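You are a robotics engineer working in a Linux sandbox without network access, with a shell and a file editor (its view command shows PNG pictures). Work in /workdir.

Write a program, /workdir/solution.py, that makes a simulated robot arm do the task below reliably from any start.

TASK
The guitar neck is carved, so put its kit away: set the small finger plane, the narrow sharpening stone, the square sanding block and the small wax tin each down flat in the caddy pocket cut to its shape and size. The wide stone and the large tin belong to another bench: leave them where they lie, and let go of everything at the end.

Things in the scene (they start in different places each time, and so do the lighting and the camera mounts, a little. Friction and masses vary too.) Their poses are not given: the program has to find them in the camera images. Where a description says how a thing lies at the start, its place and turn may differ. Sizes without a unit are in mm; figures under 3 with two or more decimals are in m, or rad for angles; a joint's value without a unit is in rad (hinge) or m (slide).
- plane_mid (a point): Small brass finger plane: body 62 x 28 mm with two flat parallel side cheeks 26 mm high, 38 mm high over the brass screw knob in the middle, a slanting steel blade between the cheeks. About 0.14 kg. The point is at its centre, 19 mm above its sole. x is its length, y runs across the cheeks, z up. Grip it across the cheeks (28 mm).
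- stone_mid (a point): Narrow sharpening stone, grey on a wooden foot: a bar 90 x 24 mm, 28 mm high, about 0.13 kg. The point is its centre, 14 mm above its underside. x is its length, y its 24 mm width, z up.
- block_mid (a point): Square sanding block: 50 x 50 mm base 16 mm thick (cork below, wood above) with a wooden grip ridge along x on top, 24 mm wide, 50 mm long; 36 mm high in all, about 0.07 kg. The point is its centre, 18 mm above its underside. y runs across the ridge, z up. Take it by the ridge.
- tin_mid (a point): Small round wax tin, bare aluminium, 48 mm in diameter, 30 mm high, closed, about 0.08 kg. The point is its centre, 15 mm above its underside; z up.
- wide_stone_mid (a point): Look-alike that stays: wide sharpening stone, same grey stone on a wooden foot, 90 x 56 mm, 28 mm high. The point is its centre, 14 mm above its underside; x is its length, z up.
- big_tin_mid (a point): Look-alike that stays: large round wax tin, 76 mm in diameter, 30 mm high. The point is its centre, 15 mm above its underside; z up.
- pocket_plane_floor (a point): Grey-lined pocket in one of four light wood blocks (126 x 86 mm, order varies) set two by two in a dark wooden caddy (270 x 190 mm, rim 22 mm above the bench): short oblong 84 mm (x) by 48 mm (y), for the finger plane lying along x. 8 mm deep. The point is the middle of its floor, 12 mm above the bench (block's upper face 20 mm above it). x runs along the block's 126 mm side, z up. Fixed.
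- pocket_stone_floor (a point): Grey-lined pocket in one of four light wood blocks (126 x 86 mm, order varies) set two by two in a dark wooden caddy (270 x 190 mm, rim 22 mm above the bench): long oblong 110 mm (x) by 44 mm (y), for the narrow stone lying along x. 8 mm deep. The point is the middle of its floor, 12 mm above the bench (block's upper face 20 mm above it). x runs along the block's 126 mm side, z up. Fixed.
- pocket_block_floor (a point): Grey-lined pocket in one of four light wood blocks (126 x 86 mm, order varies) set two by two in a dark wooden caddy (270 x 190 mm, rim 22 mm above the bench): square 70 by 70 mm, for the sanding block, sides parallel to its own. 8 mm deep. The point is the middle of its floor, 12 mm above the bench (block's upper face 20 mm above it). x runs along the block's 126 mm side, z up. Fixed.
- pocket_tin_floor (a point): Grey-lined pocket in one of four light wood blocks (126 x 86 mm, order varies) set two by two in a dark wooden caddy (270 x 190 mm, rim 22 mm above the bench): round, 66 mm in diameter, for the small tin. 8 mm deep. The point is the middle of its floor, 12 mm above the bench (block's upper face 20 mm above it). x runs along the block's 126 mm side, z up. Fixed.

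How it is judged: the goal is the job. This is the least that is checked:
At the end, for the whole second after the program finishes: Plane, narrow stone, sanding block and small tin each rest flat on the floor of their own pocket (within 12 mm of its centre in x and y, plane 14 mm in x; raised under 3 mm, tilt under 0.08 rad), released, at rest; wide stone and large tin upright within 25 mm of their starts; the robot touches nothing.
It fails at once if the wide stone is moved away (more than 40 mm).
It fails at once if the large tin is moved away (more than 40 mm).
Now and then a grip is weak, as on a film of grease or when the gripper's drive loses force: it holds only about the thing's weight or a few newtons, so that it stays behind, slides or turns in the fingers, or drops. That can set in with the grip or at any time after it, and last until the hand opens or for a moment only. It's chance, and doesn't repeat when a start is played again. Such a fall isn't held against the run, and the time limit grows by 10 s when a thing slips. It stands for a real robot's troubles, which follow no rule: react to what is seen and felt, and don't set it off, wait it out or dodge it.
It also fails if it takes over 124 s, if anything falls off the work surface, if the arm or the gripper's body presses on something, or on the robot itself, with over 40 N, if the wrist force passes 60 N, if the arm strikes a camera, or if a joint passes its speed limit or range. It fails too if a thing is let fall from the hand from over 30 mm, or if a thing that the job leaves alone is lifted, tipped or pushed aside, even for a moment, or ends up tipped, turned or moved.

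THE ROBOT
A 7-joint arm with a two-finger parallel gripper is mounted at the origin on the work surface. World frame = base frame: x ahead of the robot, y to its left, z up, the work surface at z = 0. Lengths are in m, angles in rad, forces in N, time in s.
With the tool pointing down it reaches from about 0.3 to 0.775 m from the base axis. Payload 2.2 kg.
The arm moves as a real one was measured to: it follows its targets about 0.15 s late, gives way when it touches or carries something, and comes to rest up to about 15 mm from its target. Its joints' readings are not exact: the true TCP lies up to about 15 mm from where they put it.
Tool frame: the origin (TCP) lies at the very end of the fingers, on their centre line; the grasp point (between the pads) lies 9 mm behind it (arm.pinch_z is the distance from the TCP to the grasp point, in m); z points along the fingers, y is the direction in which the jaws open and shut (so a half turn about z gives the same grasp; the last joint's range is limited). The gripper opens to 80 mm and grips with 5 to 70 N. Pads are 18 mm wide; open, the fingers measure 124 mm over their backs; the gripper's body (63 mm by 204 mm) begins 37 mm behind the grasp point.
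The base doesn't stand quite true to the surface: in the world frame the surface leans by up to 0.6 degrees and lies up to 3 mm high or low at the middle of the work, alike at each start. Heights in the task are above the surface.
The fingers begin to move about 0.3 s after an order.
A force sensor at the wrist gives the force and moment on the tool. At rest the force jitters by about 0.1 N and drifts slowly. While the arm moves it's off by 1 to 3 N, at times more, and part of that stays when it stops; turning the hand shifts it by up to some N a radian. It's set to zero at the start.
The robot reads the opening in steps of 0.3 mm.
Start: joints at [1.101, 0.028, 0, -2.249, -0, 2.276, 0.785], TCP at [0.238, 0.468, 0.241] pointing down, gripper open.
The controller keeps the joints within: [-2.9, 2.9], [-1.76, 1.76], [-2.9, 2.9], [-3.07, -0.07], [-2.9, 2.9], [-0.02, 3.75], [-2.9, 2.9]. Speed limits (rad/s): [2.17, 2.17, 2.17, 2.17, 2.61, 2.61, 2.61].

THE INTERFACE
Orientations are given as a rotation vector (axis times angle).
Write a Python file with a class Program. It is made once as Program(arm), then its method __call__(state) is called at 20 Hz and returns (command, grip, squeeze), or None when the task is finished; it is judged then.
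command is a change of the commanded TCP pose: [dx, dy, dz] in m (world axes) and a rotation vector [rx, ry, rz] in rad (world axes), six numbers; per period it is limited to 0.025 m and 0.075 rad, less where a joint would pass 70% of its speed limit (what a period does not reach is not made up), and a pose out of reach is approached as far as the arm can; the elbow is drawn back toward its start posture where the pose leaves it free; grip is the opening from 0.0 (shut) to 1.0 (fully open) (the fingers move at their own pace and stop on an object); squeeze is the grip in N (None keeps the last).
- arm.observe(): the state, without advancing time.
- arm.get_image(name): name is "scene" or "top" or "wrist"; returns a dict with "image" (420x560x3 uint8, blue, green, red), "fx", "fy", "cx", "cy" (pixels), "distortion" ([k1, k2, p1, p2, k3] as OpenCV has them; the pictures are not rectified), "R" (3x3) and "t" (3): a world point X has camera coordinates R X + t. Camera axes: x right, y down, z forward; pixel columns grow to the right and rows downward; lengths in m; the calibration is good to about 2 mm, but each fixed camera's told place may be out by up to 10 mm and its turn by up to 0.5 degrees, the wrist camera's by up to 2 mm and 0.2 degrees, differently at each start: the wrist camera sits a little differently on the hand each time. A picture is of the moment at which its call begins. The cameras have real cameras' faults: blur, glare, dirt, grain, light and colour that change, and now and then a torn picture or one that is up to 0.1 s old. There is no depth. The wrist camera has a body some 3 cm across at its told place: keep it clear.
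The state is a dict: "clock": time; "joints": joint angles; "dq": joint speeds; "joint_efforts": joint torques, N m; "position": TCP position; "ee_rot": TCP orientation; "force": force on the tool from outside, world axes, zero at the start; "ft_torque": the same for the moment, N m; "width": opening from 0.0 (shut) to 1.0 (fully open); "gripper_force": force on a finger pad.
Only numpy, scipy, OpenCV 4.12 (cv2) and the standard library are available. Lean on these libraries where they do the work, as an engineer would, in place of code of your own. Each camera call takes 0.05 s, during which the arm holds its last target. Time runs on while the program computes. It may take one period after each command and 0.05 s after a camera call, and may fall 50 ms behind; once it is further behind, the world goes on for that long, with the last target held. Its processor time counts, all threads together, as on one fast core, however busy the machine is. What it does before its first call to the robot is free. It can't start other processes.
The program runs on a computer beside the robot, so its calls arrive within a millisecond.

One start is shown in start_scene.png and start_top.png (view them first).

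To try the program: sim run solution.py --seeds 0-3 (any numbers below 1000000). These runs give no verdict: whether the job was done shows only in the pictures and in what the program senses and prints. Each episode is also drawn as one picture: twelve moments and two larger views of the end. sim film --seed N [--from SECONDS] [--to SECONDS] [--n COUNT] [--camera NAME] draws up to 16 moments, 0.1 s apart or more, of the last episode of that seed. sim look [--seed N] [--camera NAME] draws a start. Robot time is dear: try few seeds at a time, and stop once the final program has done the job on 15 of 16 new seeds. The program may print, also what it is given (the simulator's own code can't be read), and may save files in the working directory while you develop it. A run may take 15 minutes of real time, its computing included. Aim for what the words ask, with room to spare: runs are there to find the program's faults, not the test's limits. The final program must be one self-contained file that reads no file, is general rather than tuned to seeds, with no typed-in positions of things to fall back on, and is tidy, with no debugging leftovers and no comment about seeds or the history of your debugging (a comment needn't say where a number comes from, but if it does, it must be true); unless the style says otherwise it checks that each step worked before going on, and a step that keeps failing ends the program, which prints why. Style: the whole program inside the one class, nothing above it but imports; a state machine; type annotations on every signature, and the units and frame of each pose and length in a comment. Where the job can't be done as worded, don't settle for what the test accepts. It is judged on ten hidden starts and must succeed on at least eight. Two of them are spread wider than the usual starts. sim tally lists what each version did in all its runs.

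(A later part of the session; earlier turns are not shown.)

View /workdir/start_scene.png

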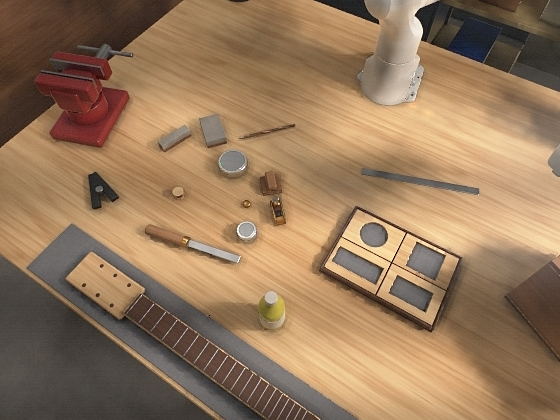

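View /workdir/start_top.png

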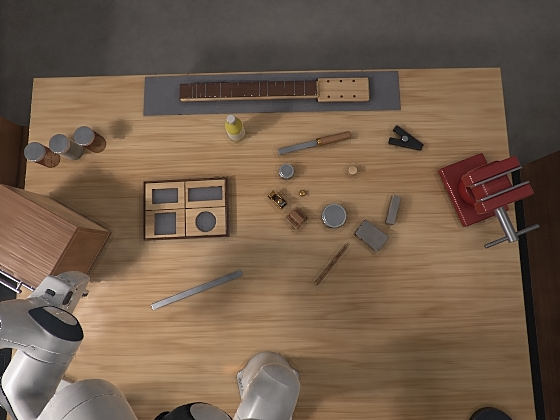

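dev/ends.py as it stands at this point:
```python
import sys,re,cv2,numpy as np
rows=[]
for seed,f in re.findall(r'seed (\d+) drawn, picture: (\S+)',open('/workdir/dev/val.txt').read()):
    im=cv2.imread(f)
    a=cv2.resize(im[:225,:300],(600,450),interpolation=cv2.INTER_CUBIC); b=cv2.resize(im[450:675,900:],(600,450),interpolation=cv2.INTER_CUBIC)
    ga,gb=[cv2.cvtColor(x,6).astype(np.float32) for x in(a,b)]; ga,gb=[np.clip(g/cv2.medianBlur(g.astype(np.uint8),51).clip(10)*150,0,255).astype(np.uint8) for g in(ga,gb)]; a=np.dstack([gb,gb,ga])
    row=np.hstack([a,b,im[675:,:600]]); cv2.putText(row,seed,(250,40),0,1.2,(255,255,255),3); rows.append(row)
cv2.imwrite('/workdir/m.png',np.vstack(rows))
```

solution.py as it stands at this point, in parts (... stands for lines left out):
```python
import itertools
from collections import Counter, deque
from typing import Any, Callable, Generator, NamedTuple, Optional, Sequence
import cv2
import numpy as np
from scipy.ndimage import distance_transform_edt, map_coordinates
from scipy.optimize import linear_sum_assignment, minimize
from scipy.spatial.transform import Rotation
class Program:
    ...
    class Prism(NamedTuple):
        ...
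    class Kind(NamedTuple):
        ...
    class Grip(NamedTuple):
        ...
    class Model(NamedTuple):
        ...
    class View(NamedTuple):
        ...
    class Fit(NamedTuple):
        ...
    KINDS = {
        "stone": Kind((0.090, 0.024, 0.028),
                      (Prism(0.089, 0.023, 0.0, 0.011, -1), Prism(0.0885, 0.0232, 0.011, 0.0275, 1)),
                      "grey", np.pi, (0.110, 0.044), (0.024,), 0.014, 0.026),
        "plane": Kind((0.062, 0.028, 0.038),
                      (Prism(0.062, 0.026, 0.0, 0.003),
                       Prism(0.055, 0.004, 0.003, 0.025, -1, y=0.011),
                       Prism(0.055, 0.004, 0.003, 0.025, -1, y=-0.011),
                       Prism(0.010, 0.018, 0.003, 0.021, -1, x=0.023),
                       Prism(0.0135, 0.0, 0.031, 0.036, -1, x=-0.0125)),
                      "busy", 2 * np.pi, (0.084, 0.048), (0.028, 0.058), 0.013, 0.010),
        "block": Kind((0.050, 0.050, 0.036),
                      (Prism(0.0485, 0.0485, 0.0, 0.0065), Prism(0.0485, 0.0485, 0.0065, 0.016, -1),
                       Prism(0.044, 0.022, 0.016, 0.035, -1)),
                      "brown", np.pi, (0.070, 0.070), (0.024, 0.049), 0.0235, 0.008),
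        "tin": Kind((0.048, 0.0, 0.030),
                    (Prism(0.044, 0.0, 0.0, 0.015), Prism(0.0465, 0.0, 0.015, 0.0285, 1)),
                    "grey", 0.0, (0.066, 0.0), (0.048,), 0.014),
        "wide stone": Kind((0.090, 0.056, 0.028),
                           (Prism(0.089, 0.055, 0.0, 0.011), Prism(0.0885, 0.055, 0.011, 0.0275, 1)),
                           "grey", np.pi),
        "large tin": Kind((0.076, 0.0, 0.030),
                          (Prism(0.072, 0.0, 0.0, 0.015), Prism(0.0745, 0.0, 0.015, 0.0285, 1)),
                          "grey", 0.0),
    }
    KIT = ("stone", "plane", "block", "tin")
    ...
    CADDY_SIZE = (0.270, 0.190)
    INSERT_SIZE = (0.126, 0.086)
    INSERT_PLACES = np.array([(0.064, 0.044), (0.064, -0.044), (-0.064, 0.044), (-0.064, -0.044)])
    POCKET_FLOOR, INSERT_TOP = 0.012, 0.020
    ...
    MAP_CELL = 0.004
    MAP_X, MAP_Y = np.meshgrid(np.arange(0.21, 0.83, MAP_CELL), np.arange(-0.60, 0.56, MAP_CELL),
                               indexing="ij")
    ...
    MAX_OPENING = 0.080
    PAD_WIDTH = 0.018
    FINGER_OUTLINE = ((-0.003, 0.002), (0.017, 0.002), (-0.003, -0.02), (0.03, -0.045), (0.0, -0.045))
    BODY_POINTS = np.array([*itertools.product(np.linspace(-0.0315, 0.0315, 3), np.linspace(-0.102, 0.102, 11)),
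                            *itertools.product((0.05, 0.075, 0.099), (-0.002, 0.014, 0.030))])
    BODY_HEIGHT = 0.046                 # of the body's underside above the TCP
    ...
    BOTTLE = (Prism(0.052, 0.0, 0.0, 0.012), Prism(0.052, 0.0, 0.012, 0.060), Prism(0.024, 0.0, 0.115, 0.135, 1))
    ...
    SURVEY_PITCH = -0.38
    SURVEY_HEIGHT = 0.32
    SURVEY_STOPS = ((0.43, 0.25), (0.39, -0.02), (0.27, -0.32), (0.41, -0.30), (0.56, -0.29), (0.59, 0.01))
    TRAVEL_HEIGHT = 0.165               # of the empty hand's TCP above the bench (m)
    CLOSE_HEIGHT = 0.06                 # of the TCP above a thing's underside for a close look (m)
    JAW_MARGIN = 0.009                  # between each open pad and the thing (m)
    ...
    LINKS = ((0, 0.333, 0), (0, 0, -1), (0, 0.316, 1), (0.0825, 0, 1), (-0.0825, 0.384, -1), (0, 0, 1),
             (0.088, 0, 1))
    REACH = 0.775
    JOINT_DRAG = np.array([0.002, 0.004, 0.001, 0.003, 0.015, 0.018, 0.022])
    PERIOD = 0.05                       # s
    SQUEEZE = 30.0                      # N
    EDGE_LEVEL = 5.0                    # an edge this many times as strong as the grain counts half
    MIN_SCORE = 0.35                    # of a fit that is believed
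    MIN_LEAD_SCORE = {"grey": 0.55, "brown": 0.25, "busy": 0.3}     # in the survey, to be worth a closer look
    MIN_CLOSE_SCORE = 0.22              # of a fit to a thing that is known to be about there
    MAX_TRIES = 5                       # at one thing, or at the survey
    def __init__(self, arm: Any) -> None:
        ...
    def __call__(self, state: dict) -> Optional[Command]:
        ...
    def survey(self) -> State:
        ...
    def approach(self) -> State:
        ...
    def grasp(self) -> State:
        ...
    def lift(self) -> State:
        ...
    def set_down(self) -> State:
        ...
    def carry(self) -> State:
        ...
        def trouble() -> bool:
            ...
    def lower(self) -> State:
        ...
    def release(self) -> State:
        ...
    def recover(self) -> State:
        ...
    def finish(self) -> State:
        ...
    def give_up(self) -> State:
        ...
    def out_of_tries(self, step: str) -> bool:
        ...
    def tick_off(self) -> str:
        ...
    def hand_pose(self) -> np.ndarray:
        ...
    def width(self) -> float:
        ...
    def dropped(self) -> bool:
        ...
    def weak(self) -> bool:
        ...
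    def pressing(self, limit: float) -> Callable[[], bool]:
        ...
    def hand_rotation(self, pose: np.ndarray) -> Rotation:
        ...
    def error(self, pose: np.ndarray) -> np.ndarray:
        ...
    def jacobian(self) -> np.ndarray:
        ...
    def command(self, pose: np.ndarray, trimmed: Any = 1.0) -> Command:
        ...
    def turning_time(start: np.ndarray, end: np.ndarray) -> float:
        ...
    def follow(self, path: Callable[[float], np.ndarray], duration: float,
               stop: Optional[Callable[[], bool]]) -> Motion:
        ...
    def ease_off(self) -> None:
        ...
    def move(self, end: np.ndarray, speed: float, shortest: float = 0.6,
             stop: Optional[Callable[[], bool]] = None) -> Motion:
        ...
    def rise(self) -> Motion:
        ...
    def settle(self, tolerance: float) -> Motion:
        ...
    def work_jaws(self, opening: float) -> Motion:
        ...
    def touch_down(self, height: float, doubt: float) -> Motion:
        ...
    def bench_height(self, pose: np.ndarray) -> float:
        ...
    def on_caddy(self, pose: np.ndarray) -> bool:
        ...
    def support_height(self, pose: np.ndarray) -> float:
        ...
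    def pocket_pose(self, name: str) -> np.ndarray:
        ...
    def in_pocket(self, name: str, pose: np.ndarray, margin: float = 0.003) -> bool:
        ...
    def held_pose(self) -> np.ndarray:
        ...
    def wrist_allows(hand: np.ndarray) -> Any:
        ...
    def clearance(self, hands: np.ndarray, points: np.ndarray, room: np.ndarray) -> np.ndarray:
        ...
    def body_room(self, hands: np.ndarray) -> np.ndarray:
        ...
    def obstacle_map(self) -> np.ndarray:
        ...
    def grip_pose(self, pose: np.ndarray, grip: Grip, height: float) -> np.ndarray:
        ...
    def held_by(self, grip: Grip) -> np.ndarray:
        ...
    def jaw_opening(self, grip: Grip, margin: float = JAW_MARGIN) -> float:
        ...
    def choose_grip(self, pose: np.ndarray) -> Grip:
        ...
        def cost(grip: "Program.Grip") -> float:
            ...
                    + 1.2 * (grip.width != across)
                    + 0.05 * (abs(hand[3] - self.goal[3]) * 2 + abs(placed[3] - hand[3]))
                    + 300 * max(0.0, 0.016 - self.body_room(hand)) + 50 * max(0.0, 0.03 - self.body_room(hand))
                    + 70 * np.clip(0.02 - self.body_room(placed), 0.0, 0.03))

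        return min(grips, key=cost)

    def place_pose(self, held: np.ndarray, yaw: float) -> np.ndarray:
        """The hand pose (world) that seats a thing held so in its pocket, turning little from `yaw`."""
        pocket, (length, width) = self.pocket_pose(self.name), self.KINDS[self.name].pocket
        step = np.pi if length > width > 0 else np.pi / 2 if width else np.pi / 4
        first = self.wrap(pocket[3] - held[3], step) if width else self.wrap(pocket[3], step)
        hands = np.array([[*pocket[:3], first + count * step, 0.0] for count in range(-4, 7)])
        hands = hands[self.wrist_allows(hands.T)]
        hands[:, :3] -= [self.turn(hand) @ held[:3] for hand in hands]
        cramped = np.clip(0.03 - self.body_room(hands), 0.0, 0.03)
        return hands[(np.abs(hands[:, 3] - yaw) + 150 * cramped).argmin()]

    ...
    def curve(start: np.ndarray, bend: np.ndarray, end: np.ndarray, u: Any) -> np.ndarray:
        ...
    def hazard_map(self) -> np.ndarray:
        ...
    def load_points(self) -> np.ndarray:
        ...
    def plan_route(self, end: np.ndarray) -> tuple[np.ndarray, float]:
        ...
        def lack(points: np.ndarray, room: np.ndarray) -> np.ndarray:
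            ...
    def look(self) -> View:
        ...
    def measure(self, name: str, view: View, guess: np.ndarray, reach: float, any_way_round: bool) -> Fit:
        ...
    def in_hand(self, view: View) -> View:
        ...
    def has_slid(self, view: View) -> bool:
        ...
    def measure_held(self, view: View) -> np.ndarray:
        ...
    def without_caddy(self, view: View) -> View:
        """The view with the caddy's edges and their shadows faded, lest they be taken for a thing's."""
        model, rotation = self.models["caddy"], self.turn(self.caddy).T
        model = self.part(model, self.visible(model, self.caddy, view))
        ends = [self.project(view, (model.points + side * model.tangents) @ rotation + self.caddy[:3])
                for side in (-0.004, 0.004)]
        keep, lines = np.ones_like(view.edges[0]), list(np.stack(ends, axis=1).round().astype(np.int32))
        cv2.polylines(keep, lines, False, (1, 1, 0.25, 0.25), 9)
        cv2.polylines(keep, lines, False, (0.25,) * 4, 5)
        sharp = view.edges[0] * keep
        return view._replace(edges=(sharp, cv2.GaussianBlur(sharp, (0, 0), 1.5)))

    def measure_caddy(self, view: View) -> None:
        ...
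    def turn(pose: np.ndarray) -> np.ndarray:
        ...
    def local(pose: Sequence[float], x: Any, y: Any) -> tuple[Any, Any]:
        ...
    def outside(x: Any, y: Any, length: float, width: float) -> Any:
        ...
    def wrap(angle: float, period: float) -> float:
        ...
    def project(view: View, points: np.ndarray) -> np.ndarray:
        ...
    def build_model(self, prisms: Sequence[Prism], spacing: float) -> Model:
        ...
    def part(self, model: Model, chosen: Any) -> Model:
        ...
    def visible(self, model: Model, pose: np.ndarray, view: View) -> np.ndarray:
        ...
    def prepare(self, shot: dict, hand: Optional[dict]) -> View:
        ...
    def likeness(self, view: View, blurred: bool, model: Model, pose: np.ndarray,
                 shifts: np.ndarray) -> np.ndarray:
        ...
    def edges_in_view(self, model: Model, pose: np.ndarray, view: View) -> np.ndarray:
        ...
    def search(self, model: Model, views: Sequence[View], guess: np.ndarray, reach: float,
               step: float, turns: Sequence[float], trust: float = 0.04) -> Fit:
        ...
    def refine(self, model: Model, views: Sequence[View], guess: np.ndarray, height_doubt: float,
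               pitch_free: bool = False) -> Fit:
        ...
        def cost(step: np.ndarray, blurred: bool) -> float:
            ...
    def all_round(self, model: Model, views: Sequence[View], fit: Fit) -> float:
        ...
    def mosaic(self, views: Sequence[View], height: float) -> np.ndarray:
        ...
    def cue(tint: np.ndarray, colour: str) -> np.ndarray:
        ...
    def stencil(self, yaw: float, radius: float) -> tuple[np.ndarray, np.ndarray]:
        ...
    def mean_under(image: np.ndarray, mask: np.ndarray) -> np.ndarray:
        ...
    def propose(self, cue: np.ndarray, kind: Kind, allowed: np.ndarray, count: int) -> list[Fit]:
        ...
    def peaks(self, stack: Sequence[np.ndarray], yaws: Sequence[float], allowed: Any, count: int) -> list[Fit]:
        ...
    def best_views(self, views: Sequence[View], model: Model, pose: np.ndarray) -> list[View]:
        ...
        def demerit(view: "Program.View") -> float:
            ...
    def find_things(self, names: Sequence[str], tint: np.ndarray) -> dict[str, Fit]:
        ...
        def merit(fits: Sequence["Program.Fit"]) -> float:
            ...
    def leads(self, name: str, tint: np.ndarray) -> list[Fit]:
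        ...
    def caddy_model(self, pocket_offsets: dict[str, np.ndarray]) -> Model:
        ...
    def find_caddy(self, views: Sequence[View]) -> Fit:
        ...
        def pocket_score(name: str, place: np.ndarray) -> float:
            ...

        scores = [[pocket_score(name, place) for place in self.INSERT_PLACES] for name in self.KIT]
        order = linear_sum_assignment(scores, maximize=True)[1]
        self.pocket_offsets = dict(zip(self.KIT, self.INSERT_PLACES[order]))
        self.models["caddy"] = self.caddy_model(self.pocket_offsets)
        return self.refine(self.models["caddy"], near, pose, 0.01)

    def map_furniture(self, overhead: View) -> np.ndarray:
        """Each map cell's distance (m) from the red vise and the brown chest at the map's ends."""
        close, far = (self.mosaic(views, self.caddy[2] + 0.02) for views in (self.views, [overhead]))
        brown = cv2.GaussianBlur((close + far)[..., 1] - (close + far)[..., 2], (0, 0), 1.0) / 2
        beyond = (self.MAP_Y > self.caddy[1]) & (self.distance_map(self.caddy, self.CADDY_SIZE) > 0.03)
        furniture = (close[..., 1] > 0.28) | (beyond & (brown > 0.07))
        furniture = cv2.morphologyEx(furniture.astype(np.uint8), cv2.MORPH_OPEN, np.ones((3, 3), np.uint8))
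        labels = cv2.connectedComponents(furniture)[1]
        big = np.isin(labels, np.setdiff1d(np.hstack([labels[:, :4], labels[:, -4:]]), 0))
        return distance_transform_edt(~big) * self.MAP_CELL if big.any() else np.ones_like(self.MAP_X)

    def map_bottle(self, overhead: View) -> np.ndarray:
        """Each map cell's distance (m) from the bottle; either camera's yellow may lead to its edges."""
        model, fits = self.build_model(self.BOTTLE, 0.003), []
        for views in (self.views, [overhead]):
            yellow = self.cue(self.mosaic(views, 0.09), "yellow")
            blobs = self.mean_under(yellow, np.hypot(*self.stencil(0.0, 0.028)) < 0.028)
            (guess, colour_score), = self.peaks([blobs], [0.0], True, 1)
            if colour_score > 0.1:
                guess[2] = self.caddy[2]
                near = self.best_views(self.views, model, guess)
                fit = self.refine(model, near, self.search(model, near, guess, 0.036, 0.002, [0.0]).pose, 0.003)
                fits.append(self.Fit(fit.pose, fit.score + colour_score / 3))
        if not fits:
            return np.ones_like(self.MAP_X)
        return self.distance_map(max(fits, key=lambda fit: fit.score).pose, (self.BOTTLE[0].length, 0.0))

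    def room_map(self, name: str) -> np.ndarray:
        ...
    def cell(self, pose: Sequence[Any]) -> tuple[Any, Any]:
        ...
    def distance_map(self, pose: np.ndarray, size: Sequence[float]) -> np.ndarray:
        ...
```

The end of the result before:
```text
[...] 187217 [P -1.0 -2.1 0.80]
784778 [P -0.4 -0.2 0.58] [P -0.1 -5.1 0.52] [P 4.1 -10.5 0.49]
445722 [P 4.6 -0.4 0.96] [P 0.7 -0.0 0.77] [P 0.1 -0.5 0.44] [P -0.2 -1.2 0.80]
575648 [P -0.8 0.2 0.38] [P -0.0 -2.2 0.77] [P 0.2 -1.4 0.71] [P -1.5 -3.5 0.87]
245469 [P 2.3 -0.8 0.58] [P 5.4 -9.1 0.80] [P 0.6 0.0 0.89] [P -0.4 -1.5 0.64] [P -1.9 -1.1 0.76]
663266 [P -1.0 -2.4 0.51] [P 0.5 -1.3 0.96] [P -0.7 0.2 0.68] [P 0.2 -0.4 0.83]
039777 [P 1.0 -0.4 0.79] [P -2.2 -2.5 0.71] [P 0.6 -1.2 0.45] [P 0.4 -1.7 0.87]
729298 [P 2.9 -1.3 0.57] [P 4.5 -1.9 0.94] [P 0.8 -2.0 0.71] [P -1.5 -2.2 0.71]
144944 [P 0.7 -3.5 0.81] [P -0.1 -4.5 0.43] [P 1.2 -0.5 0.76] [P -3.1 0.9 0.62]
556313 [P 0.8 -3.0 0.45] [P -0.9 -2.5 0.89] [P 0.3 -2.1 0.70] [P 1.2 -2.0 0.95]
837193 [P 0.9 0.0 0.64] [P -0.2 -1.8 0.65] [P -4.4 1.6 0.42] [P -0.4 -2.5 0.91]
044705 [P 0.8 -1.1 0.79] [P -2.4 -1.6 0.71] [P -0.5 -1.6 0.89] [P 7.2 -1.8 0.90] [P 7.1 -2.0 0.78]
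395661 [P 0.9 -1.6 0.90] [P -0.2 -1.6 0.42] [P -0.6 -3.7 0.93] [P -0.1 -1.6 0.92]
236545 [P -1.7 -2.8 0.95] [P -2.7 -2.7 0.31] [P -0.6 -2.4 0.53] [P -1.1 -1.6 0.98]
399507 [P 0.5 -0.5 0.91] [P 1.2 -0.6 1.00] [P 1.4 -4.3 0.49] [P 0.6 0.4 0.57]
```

```bash
cd /workdir && python3 - <<'E'
exec(open('dev/ed.py').read())
between('''        keep, lines = np.ones_like''','''        return view._replace(edges=(sharp''','''        keep = np.ones_like(view.clear)
        cv2.polylines(keep, list(np.stack(ends, axis=1).round().astype(np.int32)), False, 0.25, 9)
        sharp = view.edges[0] * keep[..., None]
''')
save()
E
awk 'length>117' solution.py; python3 -m pyflakes solution.py; sed -n 95,450p solution.py
```

```text
                    "grey", 0.0, (0.066, 0.0), (0.048,), 0.014),
        "wide stone": Kind((0.090, 0.056, 0.028),
                           (Prism(0.089, 0.055, 0.0, 0.011), Prism(0.0885, 0.055, 0.011, 0.0275, 1)),
                           "grey", np.pi),
        "large tin": Kind((0.076, 0.0, 0.030),
                          (Prism(0.072, 0.0, 0.0, 0.015), Prism(0.0745, 0.0, 0.015, 0.0285, 1)),
                          "grey", 0.0),
    }
    KIT = ("stone", "plane", "block", "tin")

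    # The caddy, in its own frame (m)
    CADDY_SIZE = (0.270, 0.190)
    INSERT_SIZE = (0.126, 0.086)
    INSERT_PLACES = np.array([(0.064, 0.044), (0.064, -0.044), (-0.064, 0.044), (-0.064, -0.044)])
    POCKET_FLOOR, INSERT_TOP = 0.012, 0.020

    # The map of the bench in front of the arm (m, world)
    MAP_CELL = 0.004
    MAP_X, MAP_Y = np.meshgrid(np.arange(0.21, 0.83, MAP_CELL), np.arange(-0.60, 0.56, MAP_CELL),
                               indexing="ij")

    # The hand (m, TCP frame): a finger's outline in y and z, and points of the body and the camera
    # in x and y of the hand's level frame
    MAX_OPENING = 0.080
    PAD_WIDTH = 0.018
    FINGER_OUTLINE = ((-0.003, 0.002), (0.017, 0.002), (-0.003, -0.02), (0.03, -0.045), (0.0, -0.045))
    BODY_POINTS = np.array([*itertools.product(np.linspace(-0.0315, 0.0315, 3), np.linspace(-0.102, 0.102, 11)),
                            *itertools.product((0.05, 0.075, 0.099), (-0.002, 0.014, 0.030))])
    BODY_HEIGHT = 0.046                 # of the body's underside above the TCP

    # The glue bottle (m, its own frame): the one tall thing that stands among the kit
    BOTTLE = (Prism(0.052, 0.0, 0.0, 0.012), Prism(0.052, 0.0, 0.012, 0.060), Prism(0.024, 0.0, 0.115, 0.135, 1))

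    # TCP poses (m, rad, world) from which the wrist camera looks straight down over the arm's reach
    SURVEY_PITCH = -0.38
    SURVEY_HEIGHT = 0.32
    SURVEY_STOPS = ((0.43, 0.25), (0.39, -0.02), (0.27, -0.32), (0.41, -0.30), (0.56, -0.29), (0.59, 0.01))
    TRAVEL_HEIGHT = 0.165               # of the empty hand's TCP above the bench (m)
    CLOSE_HEIGHT = 0.06                 # of the TCP above a thing's underside for a close look (m)
    JAW_MARGIN = 0.009                  # between each open pad and the thing (m)

    # The arm: each link's length, offset (m) and twist (quarter turns), after Craig's convention,
    # and how far friction holds each joint behind its target (rad)
    LINKS = ((0, 0.333, 0), (0, 0, -1), (0, 0.316, 1), (0.0825, 0, 1), (-0.0825, 0.384, -1), (0, 0, 1),
             (0.088, 0, 1))
    REACH = 0.775
    JOINT_DRAG = np.array([0.002, 0.004, 0.001, 0.003, 0.015, 0.018, 0.022])

    PERIOD = 0.05                       # s
    SQUEEZE = 30.0                      # N
    EDGE_LEVEL = 5.0                    # an edge this many times as strong as the grain counts half
    MIN_SCORE = 0.35                    # of a fit that is believed
    MIN_LEAD_SCORE = {"grey": 0.55, "brown": 0.25, "busy": 0.3}     # in the survey, to be worth a closer look
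    MIN_CLOSE_SCORE = 0.22              # of a fit to a thing that is known to be about there
    MAX_TRIES = 5                       # at one thing, or at the survey

    def __init__(self, arm: Any) -> None:
        self.arm = arm
        self.models = {name: self.build_model(kind.prisms, 0.003) for name, kind in self.KINDS.items()}
        self.now = arm.observe()

        rotation = Rotation.from_rotvec(self.now["ee_rot"])
        self.goal = self.hand_pose()                        # hand pose being steered to, world
        self.trail = deque([self.goal] * 4, maxlen=4)       # goals of the last periods
        self.sent = (np.array(self.now["position"]), rotation)  # commanded TCP pose, world
        self.trim = np.zeros(6)                             # added to the goal (m, rad, world axes)
        self.lead = np.zeros(7)                             # of the joints' targets, against drag (rad)
        self.opening = self.MAX_OPENING                     # m

        self.views: list[Program.View] = []                 # of the last survey
        self.things: dict[str, np.ndarray] = {}             # poses, world
        self.caddy = np.zeros(5)                            # pose, world
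        self.pocket_offsets: dict[str, np.ndarray] = {}     # x and y (m), caddy frame
        self.bottle_room = np.ones(self.MAP_X.shape)        # distance to the bottle (m)
        self.furniture_room = np.ones(self.MAP_X.shape)     # distance to the vise and the chest (m)
        self.elbow_room = np.ones(self.MAP_X.shape)         # distance to the nearest of them (m)
        self.clutter = np.zeros(self.MAP_X.shape)           # 0 on bare bench, up to 1 on things
        self.heights: list[tuple] = []                      # bench x, y, z (m, world) and weight
        self.false_leads: list[np.ndarray] = []             # poses (world) that a close look refuted

        self.todo = list(self.KIT)
        self.name = self.todo[0]                            # the thing being put away
        self.grip = self.Grip(0.0, 0.0, 0.0, 0.0)           # how it is taken
        self.held = np.zeros(5)                             # its pose in the level frame of the TCP
        self.grip_view: Optional[Program.View] = None       # of it as the jaws had just closed
        self.held_width = 0.0                               # m
        self.tries: Counter = Counter()
        self.reason = ""

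        self.states: dict[str, Callable[[], Program.State]] = {
            "survey": self.survey, "approach": self.approach, "grasp": self.grasp, "lift": self.lift,
            "set down": self.set_down, "carry": self.carry, "lower": self.lower, "release": self.release,
            "recover": self.recover, "finish": self.finish, "give up": self.give_up}
        self.state = "survey"
        self.running = self.survey()

    def __call__(self, state: dict) -> Optional[Command]:
        """Runs the present state for one period; a state that ends names the next."""
        self.now = state
        while self.state != "end":
            try:
                return next(self.running)
            except StopIteration as ended:
                self.state = ended.value
                if self.state != "end":
                    self.running = self.states[self.state]()
        return None

    # ------------------------------------------------------------------ states

    def survey(self) -> State:
        """Looks over the bench for the caddy, the things still to be put away and what is in the way."""
        if self.out_of_tries("survey"):
            return "give up"
        self.opening = self.MAX_OPENING
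        overhead = self.prepare(self.arm.get_image("top"), None)
        yield from self.rise()
        self.views = []
        aside = 0.05 * (self.tries["survey"] % 3 - 1)       # m; a repeat gets other glare and shadows
        for x, y in self.SURVEY_STOPS:
            yield from self.move(np.array([x, y + aside, self.SURVEY_HEIGHT, 0.0, self.SURVEY_PITCH]), 0.28)
            yield from self.settle(0.01)
            self.views.append(self.look())

        if not self.things:
            caddy = self.find_caddy(self.views)
            if caddy.score < self.MIN_SCORE:
                self.reason = "the caddy was not found"
                return "survey"
            self.caddy = caddy.pose
            self.heights = [(*caddy.pose[:3], 1.0)]
            self.bottle_room, self.furniture_room = self.map_bottle(overhead), self.map_furniture(overhead)
            self.elbow_room = np.minimum(self.bottle_room, self.furniture_room)
        tint = self.mosaic(self.views, self.caddy[2] + 0.025)
        self.clutter = self.cue(tint, "busy")
        for alike in (("wide stone", "large tin", "tin", "stone"), ("plane", "block")):
            for name, fit in self.find_things([name for name in alike if name not in self.things], tint).items():
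                colour = self.KINDS[name].colour
                if fit.score < self.MIN_LEAD_SCORE[colour] and name in self.KIT:
                    self.reason = f"the {name} was not found"
                    return "survey"
                self.things[name] = fit.pose
                if colour == "grey" and fit.score > 2 * self.MIN_SCORE:
                    self.heights.append((*fit.pose[:3], 0.5))
        for name in self.todo:
            self.clutter[self.distance_map(self.things[name], self.KINDS[name].size) < 0.008] = 0

        # The farthest pockets are filled first, so that nothing is carried over what is put away.
        middle = np.mean([self.things[name][:2] for name in self.todo], axis=0)
        self.todo.sort(key=lambda name: -np.linalg.norm(self.pocket_pose(name)[:2] - middle))
        return "approach"

    def approach(self) -> State:
        """Comes over the next thing with the jaws lined up, measuring it from two heights."""
        self.name = name = self.todo[0]
        if self.out_of_tries(name):
            return "give up"
        kind, pose = self.KINDS[name], self.things[name]
        self.grip = self.choose_grip(pose)
        self.opening = self.jaw_opening(self.grip)
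        yield from self.rise()
        pose[2] = self.support_height(pose)
        yield from self.move(self.grip_pose(pose, self.grip, self.TRAVEL_HEIGHT), 0.28)
        yield from self.settle(0.01)
        fit = self.measure(name, self.look(), pose, 0.015, True)
        if fit.score < (self.MIN_CLOSE_SCORE if self.on_caddy(pose) else self.MIN_SCORE):
            self.reason = f"the {name} is not where it seemed to be"
            self.false_leads.append(self.things.pop(name))
            fit = self.find_things([name], self.mosaic(self.views, self.caddy[2] + 0.025))[name]
            if fit.score < self.MIN_LEAD_SCORE[kind.colour]:
                self.false_leads.clear()
                return "survey"
            self.things[name] = fit.pose
            return "approach"
        fit.pose[3] = self.wrap(fit.pose[3], 2 * np.pi)
        self.things[name] = fit.pose
        if self.in_pocket(name, fit.pose):
            return self.tick_off()
        self.grip = self.choose_grip(fit.pose)
        self.opening = self.jaw_opening(self.grip)
        above = self.grip_pose(fit.pose, self.grip, self.CLOSE_HEIGHT)
        if self.body_room(above) < -0.005:
            self.reason = f"something tall leaves no room for the hand at the {name}"
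            return "give up"
        turn = abs(above[3] - self.goal[3])
        if self.body_room(above) < 0.04 or turn > 0.2:
            yield from self.move(np.r_[above[:2], self.goal[2], above[3:]], 0.1, 0.3)
            yield from self.settle(0.004)

        if not (yield from self.move(above, 0.085, stop=self.pressing(8.0))):
            self.reason = f"the hand met something above the {name}"
            return "approach"
        yield from self.settle(0.004)
        fit = self.measure(name, self.look(), fit.pose, 0.006 + 0.003 * turn, False)
        if fit.score < self.MIN_CLOSE_SCORE:
            self.reason = f"the {name} cannot be made out from close by"
            return "approach"
        self.things[name] = fit.pose
        if self.in_pocket(name, fit.pose):
            return self.tick_off()
        if kind.colour == "grey" and not self.on_caddy(fit.pose):
            self.heights.append((*fit.pose[:3], 4.0))
        yield from self.move(self.grip_pose(fit.pose, self.grip, self.goal[2] - fit.pose[2]), 0.05, 0.2)
        return "grasp"

    def grasp(self) -> State:
        """Goes down around the thing and closes on it."""
        kind, pose = self.KINDS[self.name], self.things[self.name]
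        pressing = self.pressing(6.0)
        free = yield from self.move(self.grip_pose(pose, self.grip, kind.grip_height), 0.035, stop=pressing)
        if free:
            yield from self.settle(0.003)
        if not free or pressing():
            self.reason = f"the fingers met something on the way down to the {self.name}"
            return "approach"
        yield from self.work_jaws(0.0)
        self.held_width = self.width()
        leeway = 0.003 if self.grip.width == kind.grip_widths[0] else 0.006
        if not self.grip.width - leeway < self.held_width < self.jaw_opening(self.grip, 0.0) + leeway:
            self.reason = f"the jaws did not close on the {self.name}'s sides; it may have fallen over"
            yield from self.work_jaws(max(self.held_width + 2 * self.JAW_MARGIN, self.jaw_opening(self.grip)))
            return "approach"

        self.grip_view = self.in_hand(self.look())
        self.held = self.held_by(self.grip)
        along, _ = self.local(self.hand_pose(), *pose[:2])
        self.held[2] = pose[2] - self.now["position"][2]
        if self.grip.skew:
            model, views = self.models[self.name], [self.grip_view]
            turned = self.search(model, views, self.held, 0.006, 0.001, np.linspace(0.3, -1.2, 19) * self.grip.skew)
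            self.held = self.refine(model, views, turned.pose, 0.001).pose
        else:
            self.held[0] = along
        self.things[self.name] = self.held_pose()
        return "lift"

    def lift(self) -> State:
        """Lifts the thing clear and makes sure that it has come along and sits as it did."""
        firm = yield from self.move(self.goal + [0, 0, 0.03, 0, 0], 0.04, stop=self.weak)
        if firm:
            yield from self.settle(0.006)
            firm = not self.has_slid(self.look()) and not self.weak()
        if not self.dropped():
            return "carry" if firm or self.tries[self.name] == self.MAX_TRIES else "set down"
        self.reason = f"the {self.name} slipped out as it was lifted"
        print(self.reason)
        yield from self.work_jaws(self.held_width + 2 * self.JAW_MARGIN)
        return "approach"

    def set_down(self) -> State:
        """Puts a thing that is sliding in the fingers down on the spot, to be gripped afresh."""
        self.reason = f"the {self.name} is not held firmly"
        print(self.reason)
        height = self.things[self.name][2] - self.held[2]
        pressing = self.pressing(7.0)
        if self.goal[2] > height + 0.016:
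            yield from self.move(np.r_[self.goal[:2], height + 0.014, self.goal[3:]], 0.07, 0.3, pressing)
        if not pressing():
            yield from self.touch_down(height, 0.003)
        if self.dropped():
            return "recover"
        self.things[self.name] = self.held_pose()
        yield from self.work_jaws(self.held_width + 2 * self.JAW_MARGIN)
        return "approach"

    def carry(self) -> State:
        """Takes the thing to its pocket, low and around whatever it would disturb by falling."""
        end = self.place_pose(self.held, self.goal[3])
        bend, height = self.plan_route(end)
        start = np.r_[self.goal[:2], height, self.goal[3:]]
        end[2] = bend[2] = height
        points = self.curve(start, bend, end, np.linspace(0, 1, 20))[:, :2]
        length = np.linalg.norm(np.diff(points, axis=0), axis=1).sum()
        duration = max(length / 0.15, self.turning_time(start, end), 0.8)
        taken = (self.obstacle_map() > 0.4) | (self.distance_map(self.caddy, self.CADDY_SIZE) < 0)
        bare = distance_transform_edt(~taken) * self.MAP_CELL > self.KINDS[self.name].size[0] / 2 + 0.02

        def trouble() -> bool:
            return self.dropped() or (self.weak() and self.tries[self.name] < self.MAX_TRIES
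                                      and bare[self.cell(self.goal)] and self.body_room(self.goal) > 0.02)

        if ((yield from self.move(start, 0.06, 0.4, trouble))
                and (yield from self.follow(lambda u: self.curve(start, bend, end, u), duration, trouble))):
            return "lower"
        self.things[self.name][2] = self.bench_height(self.goal)
        return "recover" if self.dropped() else "set down"

    def lower(self) -> State:
        """Measures the pocket and the thing in one picture, then lowers the one into the other."""
        height = self.caddy[2] + 0.05 - self.held[2]
        if self.goal[2] > height + 0.025:
            yield from self.settle(0.004)
            yield from self.move(np.r_[self.goal[:2], height, self.goal[3:]], 0.08, stop=self.dropped)
        yield from self.settle(0.003)
        view = self.look()
        if self.dropped():
            return "recover"
        self.measure_caddy(view)
        if self.has_slid(view):
            print(f"the {self.name} has shifted in the fingers")
            self.held = self.measure_held(self.without_caddy(view))
        seated = self.place_pose(self.held, self.goal[3])
        above = seated + [0, 0, 0.016, 0, 0]
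        pressing = self.pressing(7.0)
        if (yield from self.move(above, 0.035, stop=lambda: self.dropped() or pressing())):
            yield from self.settle(0.004)
            yield from self.touch_down(seated[2], 0.015)
        if self.dropped():
            return "recover"
        self.things[self.name] = self.held_pose()
        return "release"

    def release(self) -> State:
        """Lets go, draws back and looks whether the thing lies in its pocket.

        Unless it was felt to come down as far as the floor, it must be seen well clear of the walls.
        """
        yield from self.work_jaws(self.held_width + 2 * self.JAW_MARGIN)
        pose, floor = self.things[self.name], self.caddy[2] + self.POCKET_FLOOR
        margin = 0.0005 if pose[2] < floor + 0.005 else 0.003
        pose[2], pose[4] = floor, 0.0
        yield from self.rise()
        yield from self.settle(0.01)
        fit = self.measure(self.name, self.look(), pose, 0.012, False)
        self.reason = f"the {self.name} did not come to lie in its pocket"
        if fit.score < self.MIN_CLOSE_SCORE:
            return "recover"
        self.things[self.name] = fit.pose
        return self.tick_off() if self.in_pocket(self.name, fit.pose, margin) else "approach"

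    def recover(self) -> State:
        """Looks for a fallen thing, first below where it was lost and then all over the bench."""
        self.reason = f"the {self.name} was lost on the way to its pocket"
        print(self.reason)
        model, spot = self.models[self.name], self.held_pose()
        del self.things[self.name]
        self.opening = self.jaw_opening(self.grip)
        yield from self.move(np.r_[spot[:2], self.goal[2], self.goal[3:]], 0.1, 0.4)
        yield from self.rise()
        yield from self.work_jaws(self.MAX_OPENING)
        view = self.look()
        period = self.KINDS[self.name].period
        turns = np.arange(0, period, np.pi / 24) if period else [0.0]
        fits = []
        for dx, dy in itertools.product((-0.04, 0.0, 0.04), repeat=2):
            guess = np.r_[spot[0] + dx, spot[1] + dy, 0, spot[3], 0]
            guess[2] = self.support_height(guess)
            fits.append(self.search(self.part(model, slice(None, None, 3)), [view], guess, 0.021, 0.003, turns))
        free = [fit for fit in fits if self.room_map(self.name)[self.cell(fit.pose)]]
        fits = [self.measure(self.name, view, fit.pose, 0.004, False)
                for fit in sorted(free, key=lambda fit: -fit.score)[:3]]
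        best = max(fits, key=lambda fit: fit.score, default=None)
        if best is None or best.score < self.MIN_SCORE:
            return "survey"
        self.things[self.name] = best.pose
        return "approach"
```

```bash
cd /workdir && python3 - <<'E'
exec(open('dev/ed.py').read())
rep('''        overhead = self.prepare(self.arm.get_image("top"), None)
        yield from self.rise()
''','''        yield from self.rise()
''')
rep('''        self.views: list[Program.View] = []  ''','''        self.overhead = self.prepare(arm.get_image("top"), None)    # while the arm hides nothing
        self.views: list[Program.View] = []  ''')
rep('''        if not self.things:
            caddy =''','''        if self.grip_view is None:                          # nothing has been touched yet
            self.things = {}
            caddy =''')
rep("self.map_bottle(overhead), self.map_furniture(overhead)","self.map_bottle(), self.map_furniture()")
rep("def map_furniture(self, overhead: View)","def map_furniture(self)")
rep("def map_bottle(self, overhead: View)","def map_bottle(self)")
s=s.replace("(self.views, [overhead])","(self.views, [self.overhead])")
rep('''    def place_pose(self, held: np.ndarray, yaw: float) -> np.ndarray:
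        """The hand pose (world) that seats a thing held so in its pocket, turning little from `yaw`."""''','''    def place_pose(self, held: np.ndarray, yaw: float, caution: float = 150.0) -> np.ndarray:
        """The hand pose (world) that seats a thing held so in its pocket, turning little from `yaw` (rad).

        `caution` (rad/m) is the turn that it is worth to keep the body further from tall things.
        """''')
rep("- yaw) + 150 * cramped)","- yaw) + caution * cramped)")
rep("seated = self.place_pose(self.held, self.goal[3])","seated = self.place_pose(self.held, self.goal[3], 0.0)")
save()
E
awk 'length>117' solution.py; python3 -m pyflakes solution.py; md5sum solution.py; sim run solution.py --seeds 900-903 | tee dev/val.txt | grep -v -E "drawn|printed:" | sed 's/(forces.*limit)//'; python3 dev/ends.py
```

View /workdir/m.png

```text
0160ff913dc492edf89628ce5d56feb6  solution.py
seed 900: ran (81.1 s, 2.3 s of it while the program computed)
  peaks : {'wrist_N': 4.19, 'joint_speed': 0.55}
    the kit is put away
seed 901: ran (81.73 s, 2.58 s of it while the program computed)
  peaks : {'wrist_N': 5.46, 'joint_speed': 0.58}
    the kit is put away
seed 902: ran (82.2 s, 2.1 s of it while the program computed)
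  peaks : {'wrist_N': 4.54, 'joint_speed': 0.58}
    the kit is put away
seed 903: ran (94.69 s, 2.29 s of it while the program computed)
  peaks : {'wrist_N': 4.35, 'joint_speed': 0.63}
    the tin is not held firmly
    the stone is not held firmly
    the kit is put away
4 run
```

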